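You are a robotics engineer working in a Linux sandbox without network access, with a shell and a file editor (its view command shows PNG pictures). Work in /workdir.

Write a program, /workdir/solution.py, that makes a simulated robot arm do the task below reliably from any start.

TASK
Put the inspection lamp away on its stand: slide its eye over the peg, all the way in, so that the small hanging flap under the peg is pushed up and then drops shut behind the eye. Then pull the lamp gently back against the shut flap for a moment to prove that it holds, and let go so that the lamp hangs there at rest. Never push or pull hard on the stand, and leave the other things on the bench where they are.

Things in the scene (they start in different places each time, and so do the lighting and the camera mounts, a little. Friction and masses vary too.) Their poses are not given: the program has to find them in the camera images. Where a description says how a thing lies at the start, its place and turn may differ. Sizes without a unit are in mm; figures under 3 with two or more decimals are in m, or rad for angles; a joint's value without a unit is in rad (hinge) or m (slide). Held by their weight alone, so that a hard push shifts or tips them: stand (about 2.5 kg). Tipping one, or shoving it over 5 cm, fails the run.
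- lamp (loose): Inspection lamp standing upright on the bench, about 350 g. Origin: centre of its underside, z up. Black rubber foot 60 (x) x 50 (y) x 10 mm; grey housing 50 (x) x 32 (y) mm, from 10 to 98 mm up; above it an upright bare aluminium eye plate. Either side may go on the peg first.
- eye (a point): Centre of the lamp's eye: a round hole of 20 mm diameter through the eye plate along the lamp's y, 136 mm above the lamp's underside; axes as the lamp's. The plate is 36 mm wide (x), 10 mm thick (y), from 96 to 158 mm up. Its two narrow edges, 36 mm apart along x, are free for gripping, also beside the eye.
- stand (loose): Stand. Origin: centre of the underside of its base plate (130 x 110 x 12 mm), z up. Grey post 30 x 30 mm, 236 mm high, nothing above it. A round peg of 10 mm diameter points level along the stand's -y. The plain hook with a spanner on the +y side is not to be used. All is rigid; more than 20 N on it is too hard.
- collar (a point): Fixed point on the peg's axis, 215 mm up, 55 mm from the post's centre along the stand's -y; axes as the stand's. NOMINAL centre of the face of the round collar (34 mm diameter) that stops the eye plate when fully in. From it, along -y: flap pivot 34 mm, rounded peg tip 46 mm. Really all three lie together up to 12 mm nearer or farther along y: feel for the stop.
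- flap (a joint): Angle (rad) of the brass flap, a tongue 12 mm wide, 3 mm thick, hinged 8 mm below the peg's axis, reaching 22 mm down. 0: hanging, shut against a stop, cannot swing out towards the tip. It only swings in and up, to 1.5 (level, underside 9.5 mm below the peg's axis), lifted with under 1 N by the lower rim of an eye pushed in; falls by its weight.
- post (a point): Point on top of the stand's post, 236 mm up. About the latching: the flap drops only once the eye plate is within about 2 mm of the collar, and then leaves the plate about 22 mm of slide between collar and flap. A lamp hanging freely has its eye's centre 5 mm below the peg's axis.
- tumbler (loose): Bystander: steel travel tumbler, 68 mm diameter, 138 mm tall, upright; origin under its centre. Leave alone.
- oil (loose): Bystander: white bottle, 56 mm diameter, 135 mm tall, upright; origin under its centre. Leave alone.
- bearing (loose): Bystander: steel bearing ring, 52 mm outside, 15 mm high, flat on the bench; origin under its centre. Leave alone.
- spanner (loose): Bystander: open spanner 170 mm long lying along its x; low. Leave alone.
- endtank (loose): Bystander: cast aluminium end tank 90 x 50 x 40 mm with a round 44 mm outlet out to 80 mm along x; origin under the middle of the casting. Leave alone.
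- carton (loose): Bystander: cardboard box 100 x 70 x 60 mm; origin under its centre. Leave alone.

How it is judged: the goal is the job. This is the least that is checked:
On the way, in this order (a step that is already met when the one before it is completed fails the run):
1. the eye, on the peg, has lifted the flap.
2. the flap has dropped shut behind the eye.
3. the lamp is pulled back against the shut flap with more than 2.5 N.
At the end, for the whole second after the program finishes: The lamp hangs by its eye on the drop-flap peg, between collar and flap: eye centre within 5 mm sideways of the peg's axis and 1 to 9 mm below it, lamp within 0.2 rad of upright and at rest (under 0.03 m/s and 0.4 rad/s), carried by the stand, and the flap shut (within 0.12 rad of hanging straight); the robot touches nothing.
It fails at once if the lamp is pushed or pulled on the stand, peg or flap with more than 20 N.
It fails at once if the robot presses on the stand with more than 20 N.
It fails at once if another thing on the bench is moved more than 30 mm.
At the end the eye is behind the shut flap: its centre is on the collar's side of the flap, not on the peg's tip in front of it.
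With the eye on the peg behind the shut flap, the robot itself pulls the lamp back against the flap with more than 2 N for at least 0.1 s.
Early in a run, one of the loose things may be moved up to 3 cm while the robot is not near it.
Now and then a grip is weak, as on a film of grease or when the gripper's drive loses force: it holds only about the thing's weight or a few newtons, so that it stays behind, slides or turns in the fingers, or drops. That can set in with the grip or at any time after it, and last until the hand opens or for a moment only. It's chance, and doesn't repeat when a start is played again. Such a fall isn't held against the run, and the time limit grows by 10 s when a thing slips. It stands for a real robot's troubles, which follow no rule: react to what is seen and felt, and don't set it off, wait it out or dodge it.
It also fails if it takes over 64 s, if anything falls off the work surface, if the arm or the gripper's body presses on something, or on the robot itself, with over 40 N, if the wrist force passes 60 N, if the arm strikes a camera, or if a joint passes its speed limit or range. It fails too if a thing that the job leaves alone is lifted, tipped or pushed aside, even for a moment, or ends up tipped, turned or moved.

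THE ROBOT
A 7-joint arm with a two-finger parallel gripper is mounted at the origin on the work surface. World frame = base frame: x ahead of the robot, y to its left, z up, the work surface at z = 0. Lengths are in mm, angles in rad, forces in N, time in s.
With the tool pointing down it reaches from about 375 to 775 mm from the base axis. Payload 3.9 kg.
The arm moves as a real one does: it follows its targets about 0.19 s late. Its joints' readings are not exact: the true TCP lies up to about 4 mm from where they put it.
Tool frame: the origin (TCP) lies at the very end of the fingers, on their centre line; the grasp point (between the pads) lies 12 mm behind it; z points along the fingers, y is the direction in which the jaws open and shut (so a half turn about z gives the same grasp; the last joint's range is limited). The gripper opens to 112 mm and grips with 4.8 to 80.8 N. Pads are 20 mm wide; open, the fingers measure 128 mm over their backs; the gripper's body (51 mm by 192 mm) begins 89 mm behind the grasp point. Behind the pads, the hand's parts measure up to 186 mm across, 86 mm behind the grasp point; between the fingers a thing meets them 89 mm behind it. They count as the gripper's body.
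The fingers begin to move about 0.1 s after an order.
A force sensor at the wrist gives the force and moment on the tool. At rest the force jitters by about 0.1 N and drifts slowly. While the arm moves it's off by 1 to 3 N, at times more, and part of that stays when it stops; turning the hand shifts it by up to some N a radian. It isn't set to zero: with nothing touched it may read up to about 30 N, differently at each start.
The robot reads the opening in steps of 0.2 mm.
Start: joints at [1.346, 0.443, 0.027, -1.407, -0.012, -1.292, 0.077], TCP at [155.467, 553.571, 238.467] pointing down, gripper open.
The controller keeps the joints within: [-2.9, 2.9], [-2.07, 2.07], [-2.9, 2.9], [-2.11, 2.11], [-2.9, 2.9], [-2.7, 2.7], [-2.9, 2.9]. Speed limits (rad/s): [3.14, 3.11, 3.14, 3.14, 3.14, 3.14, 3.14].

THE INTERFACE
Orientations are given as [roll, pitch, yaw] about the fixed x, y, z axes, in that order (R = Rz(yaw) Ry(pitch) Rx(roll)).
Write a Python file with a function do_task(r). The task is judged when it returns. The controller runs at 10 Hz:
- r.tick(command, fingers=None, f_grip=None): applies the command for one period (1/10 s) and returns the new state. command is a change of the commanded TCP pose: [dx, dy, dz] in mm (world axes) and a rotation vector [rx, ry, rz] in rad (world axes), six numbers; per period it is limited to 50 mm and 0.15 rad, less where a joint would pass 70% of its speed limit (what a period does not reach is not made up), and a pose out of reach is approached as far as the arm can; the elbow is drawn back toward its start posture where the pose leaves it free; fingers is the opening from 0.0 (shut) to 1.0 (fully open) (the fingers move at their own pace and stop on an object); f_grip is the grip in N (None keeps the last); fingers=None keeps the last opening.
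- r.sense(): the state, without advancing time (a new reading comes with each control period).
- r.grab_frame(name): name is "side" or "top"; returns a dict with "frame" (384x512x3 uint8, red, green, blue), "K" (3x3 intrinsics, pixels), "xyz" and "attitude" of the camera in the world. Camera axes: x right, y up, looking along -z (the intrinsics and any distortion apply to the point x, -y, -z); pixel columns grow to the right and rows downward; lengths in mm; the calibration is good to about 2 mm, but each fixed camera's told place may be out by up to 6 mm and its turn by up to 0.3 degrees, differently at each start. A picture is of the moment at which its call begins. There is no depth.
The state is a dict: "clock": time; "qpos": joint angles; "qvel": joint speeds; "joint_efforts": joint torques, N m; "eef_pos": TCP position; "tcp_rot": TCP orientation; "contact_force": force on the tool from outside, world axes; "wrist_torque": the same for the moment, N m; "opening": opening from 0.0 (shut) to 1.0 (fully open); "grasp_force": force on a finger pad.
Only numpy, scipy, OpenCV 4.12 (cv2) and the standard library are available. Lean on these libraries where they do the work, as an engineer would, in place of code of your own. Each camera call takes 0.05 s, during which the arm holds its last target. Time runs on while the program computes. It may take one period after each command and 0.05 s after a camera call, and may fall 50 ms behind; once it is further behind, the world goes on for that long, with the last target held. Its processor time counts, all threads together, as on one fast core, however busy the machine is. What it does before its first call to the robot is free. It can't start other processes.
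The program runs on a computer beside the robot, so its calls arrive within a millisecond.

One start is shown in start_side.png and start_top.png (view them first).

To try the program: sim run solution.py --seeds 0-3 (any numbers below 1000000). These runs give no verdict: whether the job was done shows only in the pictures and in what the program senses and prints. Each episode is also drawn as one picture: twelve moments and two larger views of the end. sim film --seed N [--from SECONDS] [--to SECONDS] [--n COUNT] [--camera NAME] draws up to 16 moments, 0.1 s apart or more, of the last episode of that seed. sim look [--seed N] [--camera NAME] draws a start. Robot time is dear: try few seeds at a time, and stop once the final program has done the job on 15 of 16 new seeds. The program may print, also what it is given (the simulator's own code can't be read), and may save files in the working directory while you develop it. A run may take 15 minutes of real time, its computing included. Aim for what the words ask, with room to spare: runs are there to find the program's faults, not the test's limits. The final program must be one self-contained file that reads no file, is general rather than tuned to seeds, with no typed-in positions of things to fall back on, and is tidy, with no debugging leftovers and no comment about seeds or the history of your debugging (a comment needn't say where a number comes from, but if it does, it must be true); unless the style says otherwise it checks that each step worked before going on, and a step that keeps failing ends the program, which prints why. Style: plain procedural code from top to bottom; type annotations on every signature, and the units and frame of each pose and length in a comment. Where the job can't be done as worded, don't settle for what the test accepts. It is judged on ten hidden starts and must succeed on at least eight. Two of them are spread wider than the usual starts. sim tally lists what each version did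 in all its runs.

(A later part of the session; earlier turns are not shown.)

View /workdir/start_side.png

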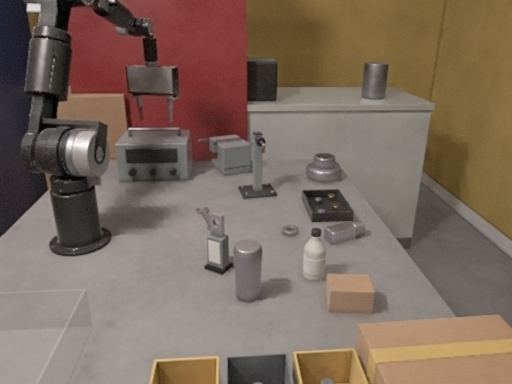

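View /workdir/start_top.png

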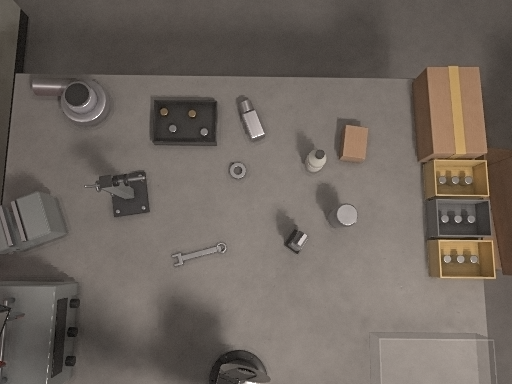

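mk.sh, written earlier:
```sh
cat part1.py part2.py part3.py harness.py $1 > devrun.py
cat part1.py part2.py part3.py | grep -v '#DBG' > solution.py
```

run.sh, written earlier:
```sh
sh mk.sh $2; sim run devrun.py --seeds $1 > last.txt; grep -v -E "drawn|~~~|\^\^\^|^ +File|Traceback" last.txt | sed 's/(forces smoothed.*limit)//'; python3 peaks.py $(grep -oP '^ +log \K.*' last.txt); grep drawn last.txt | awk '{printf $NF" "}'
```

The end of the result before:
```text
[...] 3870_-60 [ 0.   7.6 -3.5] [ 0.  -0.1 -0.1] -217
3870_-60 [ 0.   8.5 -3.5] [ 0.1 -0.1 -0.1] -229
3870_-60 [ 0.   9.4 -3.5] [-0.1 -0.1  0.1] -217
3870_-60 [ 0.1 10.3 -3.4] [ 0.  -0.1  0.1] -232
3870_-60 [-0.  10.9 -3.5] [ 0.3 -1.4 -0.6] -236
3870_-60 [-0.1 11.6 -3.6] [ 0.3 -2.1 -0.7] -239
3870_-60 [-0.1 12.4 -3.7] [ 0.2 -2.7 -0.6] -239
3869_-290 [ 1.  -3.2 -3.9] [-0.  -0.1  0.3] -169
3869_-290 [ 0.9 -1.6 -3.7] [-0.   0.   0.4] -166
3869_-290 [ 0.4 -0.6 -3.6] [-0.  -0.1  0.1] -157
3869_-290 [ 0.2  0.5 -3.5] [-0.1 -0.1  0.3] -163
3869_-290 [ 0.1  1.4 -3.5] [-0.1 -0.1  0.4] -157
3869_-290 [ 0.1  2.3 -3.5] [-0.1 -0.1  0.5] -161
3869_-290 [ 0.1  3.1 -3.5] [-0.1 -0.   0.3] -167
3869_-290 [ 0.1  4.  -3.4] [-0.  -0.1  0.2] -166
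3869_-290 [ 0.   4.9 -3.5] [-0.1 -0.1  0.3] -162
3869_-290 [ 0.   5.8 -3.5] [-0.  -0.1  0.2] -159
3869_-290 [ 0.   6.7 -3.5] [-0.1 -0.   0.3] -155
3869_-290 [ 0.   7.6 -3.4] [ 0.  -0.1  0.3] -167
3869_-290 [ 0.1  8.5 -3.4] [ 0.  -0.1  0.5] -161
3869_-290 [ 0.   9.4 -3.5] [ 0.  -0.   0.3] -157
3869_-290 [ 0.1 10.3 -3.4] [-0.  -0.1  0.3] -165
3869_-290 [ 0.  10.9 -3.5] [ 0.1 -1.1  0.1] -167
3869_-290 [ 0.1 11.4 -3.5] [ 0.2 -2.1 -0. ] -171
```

```bash
cd /workdir && cat part1.py && cat t12.py
```

```bash
cd /workdir && cat part2.py part3.py; cat mk.sh run.sh harness.py dev.py
```

```text
"""Hang the inspection lamp on the drop-flap peg of its stand.

Lengths are in mm, angles in rad, forces in N and times in s. Poses are in the world (base)
frame unless a comment names another. Pixels are (column, row).

The lamp, the stand and the hand's body are boxes of known size, found by matching their edges
in the two cameras. The hand serves to calibrate the cameras against the arm wherever it is about
to work. The last millimetres onto the peg are done by feel.
"""
from dataclasses import dataclass
from typing import Any, Callable, NamedTuple

import cv2
import numpy as np
from numpy.lib.stride_tricks import sliding_window_view
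from scipy.optimize import minimize
from scipy.spatial.transform import Rotation

Array = np.ndarray
UP = np.array([0.0, 0.0, 1.0])

# Shapes, as boxes (lowest corner, highest corner, is black) in mm, each in its own frame.
LAMP_BOXES = [((-30, -25, 0), (30, 25, 10), True), ((-25, -16, 10), (25, 16, 98), False),
              ((-18, -5, 98), (18, 5, 158), False)]
STAND_BOXES = [((-65, -55, 0), (65, 55, 12), False), ((-15, -15, 12), (15, 15, 236), False)]
HAND_BOXES = [((-25, -90, -208), (25, 90, -112.5), False), ((-25, -90, -112.5), (25, 90, -106.5), True),
              ((-25, -96, -208), (25, -90, -106.5), True), ((-25, 90, -208), (25, 96, -106.5), True)]  # tool frame

EYE = np.array([0.0, 0.0, 136.0])  # mm, lamp frame
PLATE_WIDTH = 36.0                 # mm, along the lamp's x
PLATE_HALF = 5.0                   # mm, half the plate's thickness
PEG_HEIGHT = 215.0                 # mm, stand frame
COLLAR_NOMINAL = 55.0              # mm from the post's centre, along the stand's -y
COLLAR_SPREAD = 12.0               # mm either way
PEG_LENGTH = 46.0                  # mm from the collar to the tip
CLEARANCE = 5.0                    # mm, the eye's radius less the peg's
FULL_OPENING = 112.0               # mm


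class Failure(Exception):
    """A step did not work; the message says which and why."""


class DeadEnd(Exception):
    """Trying again would not help; the message says why."""


class Pose(NamedTuple):
    xyz: Array  # mm, world
    rot: Array  # 3x3, own frame to world


class Model(NamedTuple):
    boxes: Array   # mm, own frame
    black: Array   # which of the boxes are black
    plain: float   # how much an edge counts that is not the border of a black box
    points: Array  # mm, own frame: samples along the boxes' edges
    dirs: Array    # unit direction of the edge at each sample, own frame
    edges: Array   # number of the edge that each sample is on


class View(NamedTuple):
    grey: Array     # brightness
    slope: Array    # brightness gradient relative to the local level
    edges: Array    # that gradient limited to unit length, then the same with its angle doubled
    focal: float    # pixels
    centre: Array   # pixels, principal point
    camera: Pose    # mm, world; axes right, down, ahead


class Sighting(NamedTuple):
    top: View
    side: View
    pose: Pose  # mm, world, by the cameras' own calibration


class Outline(NamedTuple):
    points: Array   # mm, own frame: the visible edge samples
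    normals: Array  # unit normals of the edges in the picture
    signs: Array    # +1 or -1 where the picture must get brighter along or against the normal, else 0
    weights: Array  # each sample's share of the outline
    edges: Array    # number of the edge that each sample is on


# ---------------------------------------------------------------- geometry

def turn(axis: str, angle: float) -> Array:
    """Rotation matrix for `angle` (rad) about the named axis."""
    return Rotation.from_rotvec(angle * np.eye(3)["xyz".index(axis)]).as_matrix()


def heading(vector: Array) -> float:
    """Angle (rad) of a world vector about the vertical."""
    return float(np.arctan2(vector[1], vector[0]))


def place(pose: Pose, points: Array) -> Array:
    """Points (mm) from the pose's own frame to the world."""
    return np.asarray(points) @ pose.rot.T + pose.xyz


def make_model(boxes: list, spacing: float, plain: float) -> Model:
    """Sample every edge of the boxes each `spacing` mm."""
    points, dirs, edges = [], [], []
    corners = np.array([box[:2] for box in boxes], float)
    for low, high in corners:
        for axis in range(3):
            count = round((high[axis] - low[axis]) / spacing)
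            along = low[axis] + (np.arange(count) + 0.5) * (high[axis] - low[axis]) / count
            for first, second in ((low, low), (low, high), (high, low), (high, high)):
                line = np.empty((count, 3))
                line[:, axis] = along
                line[:, axis - 1], line[:, axis - 2] = first[axis - 1], second[axis - 2]
                edges.append(np.full(count, len(points)))
                points.append(line)
                dirs.append(np.tile(np.eye(3)[axis], (count, 1)))
    black = np.array([box[2] for box in boxes])
    return Model(corners, black, plain, np.vstack(points), np.vstack(dirs), np.concatenate(edges))


def part_of(model: Model, keep: Array) -> Model:
    """The model with only some of its edge samples."""
    return model._replace(points=model.points[keep], dirs=model.dirs[keep], edges=model.edges[keep])


LAMP = make_model(LAMP_BOXES, 4.0, 0.5)
STAND = make_model(STAND_BOXES, 4.0, 1.0)
STAND_BASE = part_of(STAND, (STAND.points[:, 2] == 12) & (np.abs(STAND.points).max(1) > 15))
HAND = make_model(HAND_BOXES, 2.0, 0.0)
HAND_ENDS = part_of(HAND, np.abs(HAND.points[:, 1]) > 70)
# The tops of the end caps, their long sides thinned out so that their short ones count.
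HAND_TOPS = part_of(HAND, (HAND.points[:, 2] == -208) & (np.abs(HAND.points[:, 1]) >= 90)
                    & ((HAND.dirs[:, 1] == 1) | (np.round(HAND.points[:, 0]) % 8 == 0)))


# ---------------------------------------------------------------- matching models to pictures

MISFIT = 6  # pixels by which the two cameras may disagree


def take_view(robot: Any, name: str) -> View:
    """Take a picture and work out its edge maps."""
    shot = robot.grab_frame(name)
    smooth = cv2.GaussianBlur(shot["frame"].astype(np.float32), (0, 0), 0.65)
    mean = np.full((1, 3), 1 / 3, np.float32)
    grey = cv2.transform(smooth, mean)
    level = cv2.GaussianBlur(grey, (0, 0), 3.0) + 20
    gx, gy = (cv2.Scharr(smooth, cv2.CV_32F, *order, scale=1 / 32) for order in ((1, 0), (0, 1)))
    xx, yy, xy, sx, sy = (cv2.transform(a, mean) for a in (gx * gx, gy * gy, gx * gy, gx, gy))
    size = np.sqrt(xx + yy) + 1e-3  # in colour, since some edges differ only in hue
    signed, doubled = 1 / (cv2.magnitude(sx, sy) + 0.15 * level), 1 / (size * (size + 0.08 * level))
    edges = cv2.merge([sx * signed, sy * signed, (xx - yy) * doubled, 2 * xy * doubled])
    camera = Pose(np.asarray(shot["xyz"], float), Rotation.from_euler("xyz", shot["attitude"]).as_matrix() * [1, -1, -1])
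    matrix = np.asarray(shot["K"])
    return View(grey, cv2.merge([sx / level, sy / level]), edges, matrix[0, 0], matrix[:2, 2], camera)


def project(view: View, points: Array) -> Array:
    """World points (mm) to pixels."""
    local = (points - view.camera.xyz) @ view.camera.rot
    return local[..., :2] / local[..., 2:] * view.focal + view.centre


def point_at_height(view: View, pixel: Array, height: float) -> Array:
    """The world point (mm) seen at a pixel, given its height (mm)."""
    ray = view.camera.rot @ np.append((pixel - view.centre) / view.focal, 1.0)
    return view.camera.xyz + ray * (height - view.camera.xyz[2]) / ray[2]


def pixel_rates(view: View, point: Array) -> Array:
    """Pixels per mm (2x3) as a world point moves along the world's axes."""
    return (project(view, point + np.eye(3)) - project(view, point)).T


def sample(image: Array, pixels: Array) -> Array:
    """Values of an image at an (n, 2) or (m, n, 2) array of pixels."""
    grid = pixels.reshape(-1, *pixels.shape[-2:]).astype(np.float32)
    return cv2.remap(image, grid, None, cv2.INTER_CUBIC).reshape(pixels.shape[:-1] + image.shape[2:])


def ray_hits(boxes: Array, view: View, pose: Pose, points: Array) -> Array:
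    """For each box and point (mm, own frame): the share of the way from the camera to the point
    at which the line of sight enters the box, or infinity."""
    camera = (view.camera.xyz - pose.xyz) @ pose.rot
    low, high = ((boxes[:, k, None] - camera) / (points - camera + 1e-6) for k in (0, 1))
    enter, leave = np.minimum(low, high).max(-1), np.maximum(low, high).min(-1)
    return np.where(leave > enter, enter, np.inf)


def outline(model: Model, view: View, pose: Pose) -> Outline:
    """The edges that the model, at this pose, does not itself hide from the camera."""
    seen = part_of(model, ray_hits(model.boxes + [[0.2], [-0.2]], view, pose, model.points).min(0) > 1)
    along = project(view, place(pose, seen.points + seen.dirs)) - project(view, place(pose, seen.points))
    length = np.linalg.norm(along, axis=1) + 1e-9
    normals = along[:, ::-1] * [-1, 1] / length[:, None]
    signs = np.zeros(len(length))
    for way in (-1, 1):
        aside = 0.7 * way * normals @ view.camera.rot[:, :2].T @ pose.rot  # mm, own frame
        hits = ray_hits(model.boxes, view, pose, seen.points + aside)
        signs -= way * (model.black[hits.argmin(0)] & np.isfinite(hits.min(0)))
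    weights = length * np.where(signs, 1.0, model.plain)
    return Outline(seen.points, normals, signs, weights / weights.sum(), seen.edges)


def correlate(image: Array, pixels: Array, pattern: Array, radius: int, stride: int = 1) -> tuple[float, Array]:
    """Score and whole-pixel shift at which a many-channel image best matches a sparse pattern."""
    pixels = np.round(pixels).astype(int)
    corner = pixels.min(0) - radius
    size = pixels.max(0) + radius + 1 - corner
    patch = cv2.warpAffine(image, np.column_stack([np.eye(2), -corner]), tuple(size), flags=cv2.INTER_NEAREST)
    windows = sliding_window_view(patch.transpose(2, 0, 1).copy(), (2 * radius + 1,) * 2, axis=(1, 2))
    columns, rows = (pixels - pixels.min(0)).T
    pattern = pattern.T.astype(np.float32)
    batch = max(1, 10000 * stride ** 2 // radius ** 2)
    scores = sum(np.tensordot(pattern[:, k:k + batch], windows[:, rows[k:k + batch], columns[k:k + batch], ::stride, ::stride], 2)
                 for k in range(0, len(rows), batch))
    _, best, _, where = cv2.minMaxLoc(scores)
    return best, np.array(where, float) * stride - radius


def coarse_match(model: Model, view: View, pose: Pose, radius: int, stride: int = 1) -> tuple[float, Array]:
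    """Score (about 0.4 for a good match) and pixel shift of the model's best match near a pose."""
    line = outline(model, view, pose)
    nx, ny = line.normals.T
    unsigned = np.column_stack([nx * nx - ny * ny, 2 * nx * ny]) * (line.signs == 0)[:, None]
    pattern = np.hstack([line.normals * line.signs[:, None], unsigned]) * line.weights[:, None]
    return correlate(view.edges, project(view, place(pose, line.points)), pattern, radius, stride)


def descend(cost: Callable[[Array], float], count: int) -> Array:
    """The local minimum near zero of a cost over `count` numbers of about a pixel each."""
    simplex = np.vstack([np.zeros(count), 0.5 * np.eye(count)])
    options = {"initial_simplex": simplex, "xatol": 0.03, "fatol": 1.0}
    return minimize(cost, simplex[0], method="Nelder-Mead", options=options).x


def fine_match(model: Model, view: View, pose: Pose, radius: int, spins: tuple = ()) -> tuple[float, Array, float]:
    """Coarse score, sub-pixel shift and turn about the vertical (rad) of the match near a pose.

    The turn is sought from each of `spins` (rad), and held at zero if there are none. Each edge
    counts with one polarity along its length, so that thin lines beside it can't skew the fit.
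    """
    fits = []
    for spin in spins or (0.0,):
        start = Pose(pose.xyz, turn("z", spin) @ pose.rot)
        score, shift = coarse_match(model, view, start, radius)
        line = outline(model, view, start)
        pixels = project(view, place(start, line.points))
        swing = project(view, place(Pose(pose.xyz, turn("z", 0.04) @ start.rot), line.points)) - pixels
        groups = 3 * line.edges + line.signs.astype(int) + 1
        shares = np.bincount(groups, line.weights) + 1e-9
        signs = np.arange(len(shares)) % 3 - 1

        def cost(x: Array) -> float:
            across = (sample(view.slope, pixels + shift + x[:2] + swing * x[2:].sum()) * line.normals).sum(1)
            contrast = np.bincount(groups, across * line.weights) / shares
            return -float(shares @ (np.where(signs, signs * contrast, np.abs(contrast)) / (np.abs(contrast) + 0.1)))

        x = descend(cost, 3 if spins else 2)
        fits.append((cost(x), score, shift + x[:2], spin + 0.04 * x[2:].sum()))
    return min(fits, key=lambda fit: fit[0])[1:]


def slide(view: View, pose: Pose, shift: Array) -> Pose:
    """The pose moved level with the bench so that its picture shifts by `shift` pixels."""
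    anchor = pose.xyz + 40 * UP
    return Pose(pose.xyz + point_at_height(view, project(view, anchor) + shift, anchor[2]) - anchor, pose.rot)


def best_of(model: Model, top: View, side: View, guesses: list[Pose], radius: int) -> tuple[float, Pose]:
    """Score in both views, and pose, of the best match within `radius` pixels of any guess."""
    tries = sorted(((*coarse_match(model, top, guess, radius), guess) for guess in guesses), key=lambda t: -t[0])
    found = [(score, slide(top, guess, shift)) for score, shift, guess in tries[:4]]
    return max((((score + coarse_match(model, side, pose, MISFIT)[0]) / 2, pose) for score, pose in found),
               key=lambda item: item[0])


def refine_yaw(model: Model, views: list[View], pose: Pose) -> Pose:
    """The pose with its turn about the vertical fitted in the given views."""
    spin = np.mean([fine_match(model, view, pose, MISFIT, (-0.06, 0.0, 0.06))[2] for view in views])
    return Pose(pose.xyz, turn("z", spin) @ pose.rot)


def shifted(view: View, shift: Array) -> View:
    """The view with a calibration shift (pixels) applied."""
    return view._replace(centre=view.centre + shift)


def triangulate(model: Model, seen: Sighting, top_shift: Array, side_shift: Array) -> Pose:
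    """A sighted thing's pose (mm) by the arm's reckoning, given each camera's calibration shift (pixels).

    The side camera counts for more, since it is calibrated on the spot.
    """
    rates, shifts = [], []
    for view, calibration, weight in ((seen.top, top_shift, 1.0), (seen.side, side_shift, 3.0)):
        line = outline(model, view, seen.pose)
        rates.append(weight * pixel_rates(view, place(seen.pose, line.weights @ line.points)))
        shifts.append(weight * (fine_match(model, view, seen.pose, MISFIT)[1] - calibration))
    correction = np.linalg.lstsq(np.vstack(rates), np.concatenate(shifts), rcond=None)[0]
    return Pose(seen.pose.xyz + correction, seen.pose.rot)


def hand_shift(model: Model, view: View, tool: Pose) -> Array:
    """Pixels by which the hand is seen away from where the arm's readings put it."""
    score, shift, _ = fine_match(model, view, tool, 7)
    print('  hand %.2f'%score, shift.round(2)) #DBG
    if score < 0.1:
        raise Failure("the hand was not seen where the arm's readings put it")
    return shift


def has_moved(model: Model, seen: Sighting, now: View) -> bool:
    """Whether a sighted thing is elsewhere in a new side view."""
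    line = outline(model, seen.side, seen.pose)
    shift = coarse_match(model, seen.side, seen.pose, MISFIT)[1]
    pixels = np.round(project(seen.side, place(seen.pose, line.points)) + shift)
    return bool(correlate(now.edges, pixels, sample(seen.side.edges, pixels) * line.weights[:, None], 16)[1].any())


# ---------------------------------------------------------------- finding things

MIN_MATCH = 0.27
MIN_HANGING_MATCH = 0.18  # lower, as the lamp is then grey on grey


def find_stand(top: View, side: View) -> Sighting:
    """The stand. Of its two like sides, the peg is taken to be on the side camera's."""
    middle = point_at_height(top, top.centre, 0.0)
    blurred = top._replace(edges=cv2.GaussianBlur(top.edges, (0, 0), 1.0))
    bases = []
    for yaw in np.arange(-1.5, 1.6, 0.1):
        guess = Pose(middle, turn("z", yaw))
        score, shift = coarse_match(STAND_BASE, blurred, guess, 170, 2)
        bases.append((score, slide(top, guess, shift)))
    bases.sort(key=lambda item: -item[0])
    score, pose = best_of(STAND, top, side, [pose for _, pose in bases[:10]], 6)
    if score < MIN_MATCH:
        raise Failure(f"the stand was not found (best match {score:.2f})")
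    return Sighting(top, side, refine_yaw(STAND, [top], pose))


def top_aligned(stand: Sighting) -> Pose:
    """The stand's pose (mm) as the top camera alone has it, to a fraction of a pixel."""
    return slide(stand.top, stand.pose, fine_match(STAND, stand.top, stand.pose, 3)[1])


def find_collar(stand: Sighting) -> float:
    """Distance (mm) of the collar's face from the post's centre, from the ends of the shiny peg."""
    out = np.arange(30.0, 130.0)     # mm along the stand's -y
    across = np.arange(-12.0, 13.0)  # mm along the stand's x
    grid = np.stack(np.broadcast_arrays(across[:, None], -out, PEG_HEIGHT), -1)
    strip = np.log(sample(stand.top.grey, project(stand.top, place(top_aligned(stand), grid))).clip(0) + 20)
    ridge = strip[6:-6].max(0) - np.maximum(strip[:6].min(0), strip[-6:].min(0))
    axis = strip[9:-9].mean(0)

    def jump(profile: Array, at: float, width: float) -> float:
        return profile[(out > at) & (out <= at + width)].mean() - profile[(out > at - width) & (out <= at)].mean()

    return float(max(np.arange(-COLLAR_SPREAD, COLLAR_SPREAD + 1) + COLLAR_NOMINAL,
                     key=lambda collar: jump(axis, collar - 1, 6) - jump(ridge, collar + PEG_LENGTH - 4, 8)))


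def dark_spots(top: View, stand: Pose) -> list[Array]:
    """Places (mm, world) within reach, darkest first, that could be the lamp's black foot."""
    ratio = top.grey / cv2.morphologyEx(cv2.GaussianBlur(top.grey, (0, 0), 1.5), cv2.MORPH_CLOSE, np.ones((15, 15)))
    rows, columns = np.nonzero((ratio < 0.65) & (ratio == cv2.erode(ratio, np.ones((11, 11)))))
    spots = [point_at_height(top, np.array([columns[k], rows[k]]), 0.0) for k in np.argsort(ratio[rows, columns])]
    return [spot for spot in spots if 280 < np.linalg.norm(spot) < 820 and abs(heading(spot)) < 1.1
            and np.abs((spot - stand.xyz) @ stand.rot).max() > 70]


def resting_poses(spot: Array, fallen: bool) -> list[Pose]:
    """Ways in which the lamp can rest with its foot at a spot (mm, world): upright, or also on a side."""
    poses = [Pose(spot, turn("z", yaw)) for yaw in np.arange(0, np.pi, np.pi / 14)]
    if fallen:
        # It lies on the edges of its foot and of its housing: (roll in rad, lean in rad, origin's height in mm).
        for roll, lean, height in ((0.0, 0.102, 25.9), (np.pi / 2, 0.057, 30.5)):
            lying = turn("x", np.pi / 2 + lean) @ turn("z", roll)
            poses += [Pose(spot + height * UP, turn("z", yaw) @ lying) for yaw in np.arange(0, 2 * np.pi, np.pi / 18)]
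    return poses


def find_lamp(top: View, side: View, stand: Pose, near: Array | None = None, fallen: bool = False) -> Sighting:
    """The lamp on the bench, sought first `near` a place (mm) if given; `fallen` allows for its lying on a side."""
    spots = dark_spots(top, stand)
    if near is not None:
        spots.sort(key=lambda spot: np.linalg.norm((spot - near)[:2]))
    best_score, best = MIN_MATCH, None
    for spot in spots[:15 if fallen else None]:
        score, pose = best_of(LAMP, top, side, resting_poses(spot, fallen), 14)
        if score > best_score - 0.08:
            turned = [Pose(pose.xyz, turn("z", spin) @ pose.rot) for spin in np.arange(-0.15, 0.16, 0.05)]
            score, pose = best_of(LAMP, top, side, turned, 5)
        if score > best_score:
            best_score, best = score, pose
        if score > MIN_MATCH + 0.05:
            break
    if best is None:
        raise Failure("the lamp was not found on the bench")
    print('  found %.2f'%best_score, best.xyz.round(), best.rot[:,2].round(2)) #DBG
    return Sighting(top, side, refine_yaw(LAMP, [top, side], best))


def find_on_peg(top: View, side: View, stand: Sighting) -> float | None:
    """How far (mm) the plate's leading face is past the peg's tip, if the lamp hangs there."""
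    pose = top_aligned(stand)
    tip = find_collar(stand) + PEG_LENGTH

    def hanging(depth: float) -> Pose:
        return Pose(place(pose, np.array([0.0, depth - tip - PLATE_HALF, PEG_HEIGHT - CLEARANCE]) - EYE), pose.rot)

    score, found = best_of(LAMP, top, side, [hanging(depth) for depth in np.arange(8.0, PEG_LENGTH + 2, 3.0)], 1)
    found = slide(top, found, fine_match(LAMP, top, found, 1)[1])
    print('  onpeg %.2f'%score, ((found.xyz - hanging(0.0).xyz) @ pose.rot).round(1)) #DBG
    return float((found.xyz - hanging(0.0).xyz) @ pose.rot[:, 1]) if score > MIN_HANGING_MATCH else None
import part1 as S, glob, time
from dev import *
np.set_printoptions(precision=1,suppress=True,linewidth=200)
D=[pickle.load(open(f,'rb')) for f in sorted(glob.glob('data/c*.pkl'))]
seen=set()
for f in sorted(glob.glob('data/r[0-9]*.pkl')):
    sh=pickle.load(open(f,'rb'))['shots']; D.append({'top':[sh[0][2]],'side':[sh[1][2]]})
for d in D:
    k=tuple(d['top'][0]['xyz'].round())
    if k in seen: continue
    seen.add(k);f=Fake(d);top,side=S.take_view(f,'top'),S.take_view(f,'side');t=time.process_time()
    try:
        st=S.find_stand(top,side);t1=time.process_time();l=S.find_lamp(top,side,st.pose)
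        print('   stand %.2f'%S.best_of(S.STAND,top,side,[st.pose],2)[0],st.pose.xyz,'%.2f %.2f'%(t1-t,time.process_time()-t1))
    except Exception as e: print(k,e)
```

```text


# ---------------------------------------------------------------- moving the arm

TRAVEL_HEIGHT = 285.0  # mm, TCP: the fingers clear the post, and a held lamp clears the bystanders
TRAVEL_SPEED = 500.0   # mm/s, peak
CARRY_SPEED = 330.0    # mm/s, peak
TURN_SPEED = 1.3       # rad/s, peak, of the tool
WRIST_SPEED = 1.8      # rad/s, peak, of the last joint
REACH = (350.0, 785.0)  # mm from the base's axis, with the tool pointing down
ASIDE = 0.55           # rad about the base, enough for the top camera to see past the arm
SENSOR_LEVER = 0.205   # m, from the wrist sensor down to the eye of a held lamp


@dataclass
class Arm:
    robot: Any
    xyz: Array         # mm, world: commanded TCP
    yaw: float         # rad: commanded turn of the tool about the vertical, not wrapped
    holding: bool = False  # whether the lamp's plate should be between the fingers


def tool_pose(arm: Arm) -> Pose:
    """The TCP's pose as the joints read it."""
    state = arm.robot.sense()
    return Pose(np.array(state["eef_pos"]), Rotation.from_euler("xyz", state["tcp_rot"]).as_matrix())


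def opening(arm: Arm) -> float:
    """Gap between the pads (mm)."""
    return arm.robot.sense()["opening"] * FULL_OPENING


def step(arm: Arm, xyz: Array, yaw: float | None = None) -> dict:
    """Command a TCP position (mm, world) and yaw (rad) for one period, watching the grip."""
    yaw = arm.yaw if yaw is None else yaw
    state = arm.robot.tick([*(xyz - arm.xyz), 0.0, 0.0, yaw - arm.yaw])
    arm.xyz, arm.yaw = np.array(xyz), yaw
    if arm.holding and abs(opening(arm) - PLATE_WIDTH) > 3:
        arm.holding = False
        raise Failure(f"the plate is not between the fingers (opening {opening(arm):.1f} mm)")
    return state


def hold(arm: Arm, periods: int) -> None:
    """Stay put."""
    for _ in range(periods):
        step(arm, arm.xyz)


def set_fingers(arm: Arm, gap: float, force: float | None = None) -> None:
    """Order an opening (mm) and a grip (N)."""
    arm.robot.tick([0.0] * 6, fingers=gap / FULL_OPENING, f_grip=force)


def move(arm: Arm, xyz: Array, yaw: float | None = None, speed: float = TRAVEL_SPEED) -> None:
    """Ease the TCP to a position (mm, world) and yaw (rad), swinging about the base to stay within reach."""
    start = np.array([np.hypot(*arm.xyz[:2]), heading(arm.xyz), arm.xyz[2], arm.yaw])
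    end = np.array([np.hypot(*xyz[:2]), heading(xyz), xyz[2], arm.yaw if yaw is None else yaw])
    outward, swing, upward, spin = end - start
    length = np.linalg.norm([outward, swing * max(start[0], end[0]), upward])
    duration = 1.5 * max(length / speed, abs(spin) / TURN_SPEED, abs(spin - swing) / WRIST_SPEED)
    if duration < 0.001:
        return
    for u in np.linspace(0, 1, max(int(np.ceil(10 * duration)), 3) + 1)[1:]:
        radius, bearing, height, yaw = start + (end - start) * u * u * (3 - 2 * u)
        step(arm, np.array([radius * np.cos(bearing), radius * np.sin(bearing), height]), yaw)


def settle(arm: Arm, tolerance: float = 1.0) -> None:
    """Wait until the TCP is still and within `tolerance` (mm) of its target, or a second has passed."""
    for _ in range(10):
        before = tool_pose(arm).xyz
        now = step(arm, arm.xyz)["eef_pos"]
        if np.linalg.norm(now - before) < tolerance / 2 and np.linalg.norm(now - arm.xyz) < tolerance:
            return
    if np.linalg.norm(now - arm.xyz) > 8:
        raise Failure(f"the arm did not reach {np.round(arm.xyz)}")


def above(xyz: Array, height: float) -> Array:
    """The point (mm, world) at `height` on the vertical through another."""
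    return np.array([xyz[0], xyz[1], height])


def wrench(arm: Arm) -> Array:
    """Force (N, world) on the eye, not zeroed. The level part comes from the far quieter moment."""
    state = arm.robot.sense()
    moment = state["wrist_torque"]
    return np.array([-moment[1] / SENSOR_LEVER, moment[0] / SENSOR_LEVER, state["contact_force"][2]])


def tare(arm: Arm) -> Array:
    """The mean reading (N, world) over a short wait."""
    readings = []
    for _ in range(3):
        hold(arm, 1)
        readings.append(wrench(arm))
    return np.mean(readings, axis=0)


def lower(arm: Arm, height: float, speed: float, force: float) -> bool:
    """Go straight down (mm/s) to a TCP height (mm); returns False if stopped by `force` (N) on the way."""
    zero = wrench(arm)
    while arm.xyz[2] > height:
        step(arm, above(arm.xyz, max(height, arm.xyz[2] - speed / 10)))
        if (wrench(arm) - zero)[2] > force:
            step(arm, above(arm.xyz, tool_pose(arm).xyz[2]))
            return False
    return True


def rise(arm: Arm) -> None:
    """Go straight up to the travel height, unless already there."""
    move(arm, above(arm.xyz, max(arm.xyz[2], TRAVEL_HEIGHT)), speed=CARRY_SPEED)


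def step_aside(arm: Arm, bearing: float, radius: float = 420.0) -> tuple[View, View]:
    """Swing out of the way to a bearing (rad) and radius (mm) about the base, and take top and side pictures."""
    rise(arm)
    move(arm, turn("z", bearing) @ [radius, 0.0, arm.xyz[2]], bearing + np.clip(arm.yaw - bearing, -2.4, 2.4),
         CARRY_SPEED if arm.holding else TRAVEL_SPEED)
    hold(arm, 1)
    return take_view(arm.robot, "top"), take_view(arm.robot, "side")


def calibrate_top(arm: Arm, top: View) -> Array:
    """Show the hand to the top camera from straight below, where the wrist hides neither end of it.

    Returns the pixel shift that brings that camera's views into line with the arm.
    """
    bearing = heading(top.camera.xyz) + 0.02
    rise(arm)
    move(arm, turn("z", bearing) @ [430.0, 0.0, TRAVEL_HEIGHT], bearing + np.pi / 2)
    settle(arm, 2.0)
    tool = tool_pose(arm)
    # The part of the shift that comes of a misplaced camera is smaller down at the bench.
    return 0.75 * hand_shift(HAND_TOPS, take_view(arm.robot, "top"), tool)


def calibrate_side(arm: Arm) -> tuple[View, Array]:
    """A new side view, and the pixel shift that brings side views into line with the arm hereabouts."""
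    settle(arm, 2.0)
    tool = tool_pose(arm)
    side = take_view(arm.robot, "side")
    return side, hand_shift(HAND_ENDS, side, tool)


# ---------------------------------------------------------------- the lamp on the bench

GRIP_FORCE = 60.0    # N
PIVOT_FORCE = 6.0    # N, light enough for the lamp to turn between the pads
LAMP_WEIGHT = 3.4    # N
GRIP_HEIGHT = 116.0  # mm, fingertips above the lamp's underside
HIGH_GRIP = 138.0    # mm, the same where the hand's body has to stay above the stand
SET_BACK = 5.5       # mm, pads' centre behind the plate's, so that they can't meet the collar first
OPEN_GAP = 62.0      # mm
SHUT_GAP = 22.0      # mm, so that fingers which lose the plate can't pinch the peg
LOOK_HEIGHT = 178.0  # mm, TCP just above the standing lamp
MAX_SLIDE = 9.0      # mm, of the lamp down the fingers


class Grip(NamedTuple):
    lamp: Pose      # mm, tool frame; the lamp's +y side goes on the peg first
    peg_yaw: float  # rad, tool yaw at which the lamp's axes are the stand's
    taken: Array    # mm, world: the TCP where the lamp was gripped
    yaw: float      # rad, tool yaw there


def jaw_yaws(direction: Array, xyz: Array) -> list[float]:
    """Tool yaws (rad) at `xyz` (mm), within the last joint's range, with the jaws square to a direction."""
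    return [yaw for yaw in heading(direction) + np.pi * np.arange(-2, 3) if abs(yaw - heading(xyz)) < 2.4]


def overhangs_stand(xyz: Array, yaw: float, stand: Pose) -> bool:
    """Whether the hand's body is over the post or the peg with the TCP at `xyz` (mm, world) and `yaw` (rad)."""
    spine = place(stand, np.outer(np.arange(-115.0, 20.0, 5.0), [0, 1, 0]))
    offsets = np.abs((spine - xyz) @ turn("z", yaw))
    return bool(((offsets[:, 0] < 55) & (offsets[:, 1] < 120)).any())


def close_on_plate(arm: Arm) -> None:
    """Shut the fingers and check that the plate's edges are between them."""
    set_fingers(arm, SHUT_GAP, GRIP_FORCE)
    hold(arm, 4)
    arm.holding = True
    hold(arm, 1)


def let_go(arm: Arm) -> None:
    """Open the fingers, at first only a little so that they steady the lamp, and go up."""
    arm.holding = False
    set_fingers(arm, opening(arm) + 2.5)
    hold(arm, 5)
    set_fingers(arm, OPEN_GAP)
    hold(arm, 3)
    rise(arm)


def check_carried(arm: Arm, grip: Grip) -> tuple[View, Array]:
    """Check from the side that the lamp has not slid in the fingers.

    Returns the view, and the pixels by which the eye is seen away from where the arm puts it.
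    """
    side, hand = calibrate_side(arm)
    view, tool = shifted(side, hand), tool_pose(arm)
    slides = np.arange(-6.0, 45.0, 6.0)  # mm
    poses = [Pose(place(tool, grip.lamp.xyz) - slid * UP, tool.rot @ grip.lamp.rot) for slid in slides]
    scores = np.array([coarse_match(LAMP, view, pose, 1)[0] for pose in poses])
    best = int(np.argmax(scores + 0.06 * (slides < MAX_SLIDE)))
    shift = (fine_match(LAMP, view, poses[best], 1)[1]
             - slides[best] * pixel_rates(view, poses[best].xyz)[:, 2])
    print('  inhand', scores.round(2), shift.round(2), 'op %.1f f %.0f'%(opening(arm),arm.robot.sense()['grasp_force'])) #DBG
    if slides[best] > MAX_SLIDE:
        raise Failure(f"the lamp has slid about {slides[best]:.0f} mm in the fingers")
    # Small shifts are partly error of the fit; sideways the more so, as the fingers centre the plate.
    return side, hand + [np.clip(shift[0] / 2, -0.5, 0.5), shift[1] - np.clip(shift[1] / 3, -0.5, 0.5)]


def pick_up(arm: Arm, seen: Sighting, stand: Pose, top_shift: Array) -> Grip:
    """Grip the standing lamp by the edges of its plate, looking again if it is moved meanwhile."""
    for _ in range(3):
        pairs = [(yaw, peg_yaw) for yaw in jaw_yaws(seen.pose.rot[:, 1], seen.pose.xyz)
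                 for peg_yaw in jaw_yaws(stand.rot[:, 1], stand.xyz)]
        yaw, peg_yaw = min(pairs, key=lambda pair: abs(pair[0] - pair[1]) + abs(pair[0] - arm.yaw))
        move(arm, above(seen.pose.xyz, TRAVEL_HEIGHT), yaw)
        move(arm, above(seen.pose.xyz, LOOK_HEIGHT))
        side, side_shift = calibrate_side(arm)
        if not has_moved(LAMP, seen, side):
            break
        print("The lamp has been moved: looking again.")
        seen = find_lamp(*step_aside(arm, heading(seen.pose.xyz) + ASIDE), stand, seen.pose.xyz)
    else:
        raise Failure("the lamp keeps moving")

    lamp = Pose(triangulate(LAMP, seen, top_shift, side_shift).xyz, turn("z", yaw - peg_yaw) @ stand.rot)
    print('  lamp', seen.pose.xyz.round(1), lamp.xyz.round(1), 'yaws %.2f %.2f'%(yaw,peg_yaw)) #DBG
    target = place(lamp, [0.0, -SET_BACK, HIGH_GRIP if overhangs_stand(lamp.xyz, yaw, stand) else GRIP_HEIGHT])
    move(arm, above(target, LOOK_HEIGHT - 6))
    if not lower(arm, target[2], 70.0, 8.0):
        raise Failure("the fingers met something on the way down to the lamp")
    settle(arm)
    close_on_plate(arm)
    tool = tool_pose(arm)
    pointing_down = turn("z", yaw) @ turn("x", np.pi)
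    return Grip(Pose((lamp.xyz - tool.xyz) @ tool.rot * [1, 0, 1], pointing_down.T @ lamp.rot), peg_yaw, target, yaw)


def lift(arm: Arm, grip: Grip) -> None:
    """Raise the lamp off the bench, check that it came along, and go on up until it clears the bystanders."""
    move(arm, arm.xyz + 25 * UP, speed=80.0)
    check_carried(arm, grip)
    move(arm, above(arm.xyz, TRAVEL_HEIGHT + grip.lamp.xyz[2] - GRIP_HEIGHT), speed=220.0)


def put_back(arm: Arm, grip: Grip, stand: Pose) -> None:
    """Stand the lamp where it was taken from, allowing for its having slid down the fingers."""
    if np.linalg.norm((arm.xyz - grip.taken)[:2]) > 5:
        move(arm, above(arm.xyz, TRAVEL_HEIGHT + 40), speed=CARRY_SPEED)
        move(arm, before_stand(grip.taken, stand, arm.xyz[2]), grip.yaw, CARRY_SPEED)
        move(arm, above(grip.taken, arm.xyz[2]), speed=CARRY_SPEED)
        move(arm, grip.taken + 45 * UP, speed=CARRY_SPEED)
        hold(arm, 3)
    lower(arm, grip.taken[2], 22.0, 4.0)
    hold(arm, 2)


def stand_up(arm: Arm, seen: Sighting, stand: Pose, top_shift: Array) -> None:
    """Right the fallen lamp: pinch the end of its plate lightly and swing it up about its foot's edge."""
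    pinch = np.array([0.0, 0.0, 146.0])  # mm, lamp frame
    end = place(seen.pose, pinch)
    yaw = min(jaw_yaws(seen.pose.rot[:, 2], end), key=lambda option: abs(option - arm.yaw))
    if overhangs_stand(end, yaw, stand) or not REACH[0] < np.hypot(*end[:2]) < REACH[1]:
        raise DeadEnd("the lamp has fallen where the hand can't get at it")
    set_fingers(arm, 14 + (PLATE_WIDTH if abs(seen.pose.rot[2, 0]) < 0.5 else 2 * PLATE_HALF))
    move(arm, above(end, TRAVEL_HEIGHT), yaw)
    move(arm, above(end, 150.0))
    lamp = triangulate(LAMP, seen, top_shift, calibrate_side(arm)[1])
    end, bench = place(lamp, pinch), lamp.xyz[2] - seen.pose.xyz[2]
    depth = 7.0  # mm, fingertips below the pinched point
    move(arm, above(end, 140.0))
    if not lower(arm, end[2] - depth, 45.0, 6.0) and arm.xyz[2] > end[2] + 2:
        rise(arm)
        raise DeadEnd("something is in the hand's way beside the fallen lamp")
    settle(arm)
    set_fingers(arm, 0.0, PIVOT_FORCE)
    hold(arm, 8)
    print('  pinch', lamp.xyz.round(1), opening(arm)) #DBG
    if opening(arm) < PLATE_HALF:
        raise Failure("the fallen lamp's plate was missed")

    along = turn("z", heading(lamp.rot[:, 2]))[:, 0]  # level, from the foot towards the plate
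    edge = above(lamp.xyz, bench) + 2 * along
    reach = np.linalg.norm(end - edge)
    first = np.arcsin((end[2] - bench) / reach)
    last = np.pi / 2 + np.arcsin(seen.pose.xyz[2] / reach)
    for u in np.linspace(0, 1, 26)[1:]:
        angle = first + (last - first) * u * u * (3 - 2 * u)
        step(arm, edge + reach * (np.cos(angle) * along + np.sin(angle) * UP) - depth * UP)
    hold(arm, 3)
    let_go(arm)


# ---------------------------------------------------------------- the lamp on the peg
# The "peg frame" has the stand's axes and holds TCP positions (mm): its origin is where the TCP is
# when the eye is centred on the peg's axis and the plate's leading face is level with the tip.

RIDE = -3.5           # mm, peg frame z: midway between meeting the peg above and the lifted flap below
ENTRY = -2.0          # mm, the same for going over the tip
RIDE_BACK = -2.7      # mm, the same once the flap is down
FLAP_STOP = 23.5      # mm, peg frame y at which the plate's back meets the shut flap
SAFE_DEPTH = 14.0     # mm, peg frame y from which the lamp would stay on the peg by itself
STAND_OFF = -22.0     # mm, peg frame y at which the lamp's housing passes the tip
RIM_GAP = 1.2         # mm, kept between the eye's rim and what it has touched
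STOP_TOLERANCE = 3.5  # mm, within which collar and flap must be met
EYE_RADIUS = 10.0     # mm
PULL = 3.5            # N, least pull on the flap; the stand starts to rock at about 6
NOISE = np.array([0.5, 0.5, 1.2])  # N, peg frame: readings below this are not contacts


def in_frame(xyz: Array, peg: Pose) -> Array:
    """A TCP position (mm) from the world to the peg frame."""
    return (xyz - peg.xyz) @ peg.rot


def sense_on_peg(arm: Arm, peg: Pose, zero: Array) -> tuple[Array, Array]:
    """The TCP's position (mm) and the force on the eye (N), both in the peg frame."""
    return in_frame(tool_pose(arm).xyz, peg), (wrench(arm) - zero) @ peg.rot


def before_stand(xyz: Array, stand: Pose, height: float) -> Array:
    """The nearest place (mm, world) at `height` from which a held lamp can pass in front of the peg."""
    across, depth, _ = (xyz - stand.xyz) @ stand.rot
    return above(place(stand, [across, min(depth, -(COLLAR_NOMINAL + PEG_LENGTH + 75)), 0.0]), height)


def carry_to_peg(arm: Arm, grip: Grip, stand: Sighting, top_shift: Array) -> tuple[Sighting, Pose]:
    """Bring the lamp in front of the peg; returns the stand's latest sighting and the peg frame."""
    for _ in range(3):
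        move(arm, before_stand(arm.xyz, stand.pose, arm.xyz[2]), speed=CARRY_SPEED)
        move(arm, before_stand(stand.pose.xyz, stand.pose, arm.xyz[2]), grip.peg_yaw, CARRY_SPEED)
        side, side_shift = check_carried(arm, grip)
        if not has_moved(STAND, stand, side):
            break
        print("The stand has been moved: looking again.")
        bearing, column = heading(stand.pose.xyz) - 0.65, project(side, stand.pose.xyz)[0]
        radius = max((400.0, 600.0),  # mm: whichever leaves the side camera the clearer view
                     key=lambda r: abs(project(side, turn("z", bearing) @ [r, 0.0, PEG_HEIGHT])[0] - column))
        stand = find_stand(*step_aside(arm, bearing, radius))
    else:
        raise Failure("the stand keeps moving")

    pose = triangulate(STAND, stand, top_shift, side_shift)
    print('  stand', stand.pose.xyz.round(1), pose.xyz.round(1), '%.2f'%heading(pose.rot[:,0]), find_collar(stand)) #DBG
    tip = np.array([0.0, -(find_collar(stand) + PEG_LENGTH), PEG_HEIGHT])  # mm, stand frame
    face = place(grip.lamp, EYE + [0.0, PLATE_HALF, 0.0]) @ grip.lamp.rot  # mm from the TCP, lamp axes
    return stand, Pose(place(pose, tip - face), pose.rot)


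def feel_tip(arm: Arm, peg: Pose, camera: Array) -> tuple[Pose, Array]:
    """Touch the peg's tip with the plate below the eye; returns the corrected peg frame and the sensor's zero.

    What is left wrong after the side view lies along its line of sight from `camera` (mm, world).
    """
    move(arm, above(place(peg, [0.0, STAND_OFF, 0.0]), arm.xyz[2]), speed=200.0)
    move(arm, place(peg, [0.0, STAND_OFF, 18.0]), speed=220.0)
    move(arm, place(peg, [0.0, -10.0, 17.0]), speed=50.0)
    hold(arm, 1)
    zero = tare(arm)
    for _ in range(36):
        step(arm, arm.xyz + 0.7 * peg.rot[:, 1])
        here, felt = sense_on_peg(arm, peg, zero)
        if felt[1] < -0.8:
            print('  tip', here.round(1)) #DBG
            sight = (peg.xyz - camera) @ peg.rot
            return Pose(place(peg, sight * here[1] / sight[1]), peg.rot), zero
    raise Failure("the peg's tip was not felt")


def steer(target: Array, here: Array, felt: Array) -> Array:
    """The target (mm, peg frame) moved clear of whatever the eye's rim is rubbing on at `here`.

    The joints stick, so the force is slow to answer; the place of the contact is trusted instead.
    """
    push = (felt - np.clip(felt, -NOISE, NOISE)) * [1, 0, 1]
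    if not push.any():
        return target
    away = push / np.linalg.norm(push)
    target = target + away * np.clip(RIM_GAP - (target - here) @ away, 0.0, 0.8)
    return np.clip(target, [-6.0, -np.inf, RIDE - 7.0], [6.0, np.inf, RIDE + 7.0])


def dodge_snag(here: Array, felt: Array, twist: float) -> Array:
    """A fresh target (mm, peg frame) after the plate has run into something at `here`.

    `twist` (N m) is the moment about the vertical that comes with the force `felt` (N).
    """
    if here[1] > 6:  # on the flap's hinge: the eye is too high
        return here + [0.0, -3.0, -1.8]
    side = np.clip(1000 * twist / felt[1] / EYE_RADIUS, -1.0, 1.0)  # where on the rim the tip is
    return here + [2.5 * side, -3.0, 2.5 * np.sqrt(1 - side ** 2)]


def glide(arm: Arm, peg: Pose, zero: Array, sign: int, stop: float, early: float) -> float | None:
    """Slide the eye along the peg (`sign` +1 inwards) in one stroke, keeping its rim free.

    A stop is expected at peg frame y = `stop` (mm), or up to `early` mm before.
    Returns the y at which it was met, or None if it was not.
    """
    target, twists = in_frame(arm.xyz, peg), []
    sink = ENTRY - RIDE  # mm still to go down once the tip is in the eye
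    for _ in range(110):
        here, felt = sense_on_peg(arm, peg, zero)
        twists.append(arm.robot.sense()["wrist_torque"][2])
        remaining = sign * (stop - here[1])
        load = -sign * felt[1]
        blocking = load - 0.6 * np.hypot(felt[0], felt[2])  # N, beyond what rubbing explains
        if remaining < early and blocking > 1.2:
            step(arm, arm.xyz - 0.6 * sign * peg.rot[:, 1])  # the arm lags its target
            return float(here[1])
        if remaining < -STOP_TOLERANCE or np.linalg.norm(felt) > 15:
            break
        if sign > 0 and here[1] < SAFE_DEPTH and blocking > 2.0 and target[1] > here[1]:
            target = dodge_snag(here, felt, twists[-1] - np.median(twists))
            print('  snag', here.round(1), felt.round(1), target.round(1)) #DBG
            step(arm, place(peg, target))
            hold(arm, 3)
            continue
        target = steer(target, here, felt)
        if 2 < here[1] < SAFE_DEPTH and sink > 0:
            sink = 0.0 if felt[2] > NOISE[2] else sink - 0.3
            target[2] -= 0.3
        speed = np.clip(2.0 * (remaining - 2), 3.5, 9.0 if here[1] < SAFE_DEPTH else 14.0)  # mm/s
        target[1] += sign * speed / 10 * np.clip((5.0 - load) / 3.0, -0.6, 1.0)
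        step(arm, place(peg, target))
    return None


def line_up(arm: Arm, peg: Pose) -> None:
    """Back off the tip and bring the eye level with it, far enough out for a steady run-up."""
    move(arm, place(peg, [0.0, -8.0, 17.0]), speed=60.0)
    move(arm, place(peg, [0.0, -10.0, ENTRY]), speed=60.0)


def push_in(arm: Arm, peg: Pose, zero: Array) -> Pose:
    """Slide the eye in to the collar and wait for the flap; returns the peg frame set by what was felt."""
    depth = glide(arm, peg, zero, 1, PEG_LENGTH, 10.0)
    if depth is not None and depth < PEG_LENGTH - 1.7:
        print("The pads have met the collar before the plate: shifting the grip back.")
        print('  early', depth) #DBG
        peg = Pose(peg.xyz - (PEG_LENGTH - depth) * peg.rot[:, 1], peg.rot)
        arm.holding = False
        set_fingers(arm, PLATE_WIDTH + 6.0)
        move(arm, place(peg, in_frame(arm.xyz, peg) * [1, 0, 1] + [0.0, depth, -1.0]))
        settle(arm, 0.7)
        close_on_plate(arm)
        step(arm, arm.xyz + UP)
        depth = glide(arm, peg, zero, 1, PEG_LENGTH, STOP_TOLERANCE)
    if depth is None:
        raise Failure("the collar was not felt")
    line = in_frame(arm.xyz, peg)
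    hold(arm, 3)
    print('  collar', line.round(1), *np.round(sense_on_peg(arm, peg, zero),1)) #DBG
    return Pose(place(peg, [line[0], depth - PEG_LENGTH, line[2] - RIDE]), peg.rot)


def pull_back(arm: Arm, peg: Pose, zero: Array) -> None:
    """Draw the eye back to the shut flap and pull on it gently for a moment."""
    step(arm, place(peg, [0.0, PEG_LENGTH - 2, RIDE_BACK]))
    if glide(arm, peg, zero, -1, FLAP_STOP, STOP_TOLERANCE) is None:
        raise Failure("the flap was not felt behind the eye")
    pulled = 0  # periods
    for _ in range(30):
        here, felt = sense_on_peg(arm, peg, zero)
        pulled = pulled + 1 if felt[1] > PULL else 0
        if pulled == 4:
            print('  flap', here.round(1), felt.round(1)) #DBG
            return
        if here[1] < FLAP_STOP - 5:
            break
        step(arm, arm.xyz - (0.0 if pulled else 0.15) * peg.rot[:, 1])
    raise Failure("the pull on the flap did not build up")


def release(arm: Arm, peg: Pose) -> None:
    """Leave the lamp on the peg midway between collar and flap."""
    move(arm, place(peg, [0.0, FLAP_STOP + 2, RIDE_BACK]))
    move(arm, place(peg, [0.0, (FLAP_STOP + PEG_LENGTH) / 2, RIDE - 0.5]), speed=20.0)
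    settle(arm, 0.8)
    let_go(arm)


def regrip_on_peg(arm: Arm, grip: Grip, peg: Pose, depth: float) -> Array:
    """Grip the lamp that hangs `depth` (mm) along the peg as it was gripped before; returns the sensor's zero."""
    target = place(peg, [0.0, depth, -CLEARANCE])
    move(arm, above(target, TRAVEL_HEIGHT), grip.peg_yaw)
    move(arm, target + 55 * UP)
    settle(arm, 2.0)
    if not lower(arm, target[2], 40.0, 5.0):
        raise Failure("the fingers met something on the way down to the hanging lamp")
    settle(arm)
    zero = tare(arm) - LAMP_WEIGHT * UP
    close_on_plate(arm)
    step(arm, place(peg, [0.0, depth, RIDE]))
    return zero


# ---------------------------------------------------------------- the task

ATTEMPTS = 4
TIME_LIMIT = 64.0  # s
START_SAG = 0.6  # mm by which the TCP hangs below its target until the arm first moves


def make_safe(arm: Arm, grip: Grip | None, peg: Pose | None, stand: Pose) -> None:
    """After a failed step, leave the lamp on the peg if it is far enough on, or else on the bench."""
    try:
        here = None if peg is None else in_frame(tool_pose(arm).xyz, peg)
        if arm.holding and here is not None and here[1] >= SAFE_DEPTH:
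            step(arm, tool_pose(arm).xyz)
        elif arm.holding:
            if here is not None:
                move(arm, place(peg, [here[0], min(here[1], STAND_OFF - 15), here[2]]), speed=60.0)
            put_back(arm, grip, stand)
    except Failure as failure:
        print(f"While setting the lamp down: {failure}.")
    let_go(arm)


def put_away(arm: Arm) -> None:
    """Hang the lamp up, going on from wherever it is found after a step has failed."""
    r = arm.robot #DBG
    top, side = take_view(arm.robot, "top"), take_view(arm.robot, "side")
    stand = find_stand(top, side)
    set_fingers(arm, OPEN_GAP)
    top_shift = calibrate_top(arm, top)

    grip, peg, depth, proved = None, None, None, False
    for attempt in range(ATTEMPTS):
        try:
            if depth is None:
                peg, proved = None, False
                lamp = find_lamp(top, side, stand.pose, fallen=attempt > 0)
                if lamp.pose.rot[2, 2] < 0.5:
                    print("The lamp has fallen over: standing it up.")
                    stand_up(arm, lamp, stand.pose, top_shift)
                    lamp = find_lamp(*step_aside(arm, heading(arm.xyz) + ASIDE), stand.pose, lamp.pose.xyz)
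                grip = pick_up(arm, lamp, stand.pose, top_shift)
                lift(arm, grip)
                stand, peg = carry_to_peg(arm, grip, stand, top_shift)
                r.frame = tuple(peg) #DBG
                peg, zero = feel_tip(arm, peg, side.camera.xyz)
                r.frame = tuple(peg); r.f0 = zero #DBG
                line_up(arm, peg)
            else:
                zero = regrip_on_peg(arm, grip, peg, depth)
            peg = push_in(arm, peg, zero)
            pull_back(arm, peg, zero)
            proved = True
            release(arm, peg)
        except Failure as failure:
            print(f"Attempt {attempt + 1} failed at {arm.robot.sense()['clock']:.1f} s: {failure}.")
            make_safe(arm, grip, peg, stand.pose)

        top, side = step_aside(arm, heading(stand.pose.xyz) + ASIDE)
        depth = None if peg is None else find_on_peg(top, side, stand)
        if proved and depth is not None and depth > FLAP_STOP - 6:
            return
    raise DeadEnd(f"the lamp is not hanging behind the flap after {ATTEMPTS} attempts")


def do_task(r: Any) -> None:
    """Put the lamp away on its stand, or print why that could not be done."""
    state = r.sense()
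    arm = Arm(r, state["eef_pos"] + START_SAG * UP, float(state["tcp_rot"][2]))
    try:
        put_away(arm)
    except (Failure, DeadEnd) as reason:
        print(f"Giving up: {reason}.")
        return
    hold(arm, min(15, int(10 * (TIME_LIMIT - 1.5 - r.sense()["clock"]))))  # for any swing to die down
    print("The lamp hangs behind the shut flap.")
cat part1.py part2.py part3.py harness.py $1 > devrun.py
cat part1.py part2.py part3.py | grep -v '#DBG' > solution.py
sh mk.sh $2; sim run devrun.py --seeds $1 > last.txt; grep -v -E "drawn|~~~|\^\^\^|^ +File|Traceback" last.txt | sed 's/(forces smoothed.*limit)//'; python3 peaks.py $(grep -oP '^ +log \K.*' last.txt); grep drawn last.txt | awk '{printf $NF" "}'

_do=do_task
def do_task(r):
    import pickle,os,traceback
    class W:
        tag='';frame=None;f0=None
        def __init__(s): s.log=[];s.shots=[];s.cmd=np.array(r.sense()['eef_pos'])
        def sense(s): return r.sense()
        def tick(s,c,fingers=None,f_grip=None):
            import sys
            fr=sys._getframe(1);st=[]
            while fr and fr.f_code.co_name!='do_task': st.append(fr.f_code.co_name); fr=fr.f_back
            c,fingers,f_grip=globals().get('inject',lambda s,st,*a:a)(s,st,c,fingers,f_grip)
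            o=r.tick(c,fingers=fingers,f_grip=f_grip); s.cmd=s.cmd+np.array(c[:3]); s.log.append(dict(o,cmd=s.cmd,tag=s.tag or '/'.join(st[::-1]))); return o
        def grab_frame(s,n):
            f=r.grab_frame(n); s.shots.append((n,r.sense(),f)); return f
    w=W()
    try: _do(w)
    except BaseException: print(traceback.format_exc()[-600:])
    print('END t=%.1f'%(w.log[-1]['clock'] if w.log else 0))
    key='%.0f_%.0f'%tuple(w.shots[0][2]['xyz'][:2]*10); print('log',key)
    pickle.dump(dict(log=w.log,shots=w.shots,frame=w.frame,f0=w.f0),open(f'/workdir/data/r{key}.pkl','wb'))
import numpy as np, cv2, pickle
class Fake:
    def __init__(s,d): s.d=d
    def grab_frame(s,n): return s.d[n][0]
def draw(S,m,v,pose,sh=0,half=42,z=5):
    l=S.outline(m,v,pose); uv=S.project(v,S.place(pose,l.points))+sh
    c=np.round((uv.min(0)+uv.max(0))/2).astype(int)
    im=cv2.getRectSubPix(np.clip(v.grey*1.4,0,255).astype(np.uint8),(2*half+1,2*half+1),(float(c[0]),float(c[1])))
    im=cv2.cvtColor(cv2.resize(im,None,fx=z,fy=z,interpolation=cv2.INTER_CUBIC),cv2.COLOR_GRAY2BGR)
    for q in (uv-c+half+.5)*z-.5: cv2.circle(im,(int(round(q[0])),int(round(q[1]))),1,(0,0,255),-1)
    return im
```

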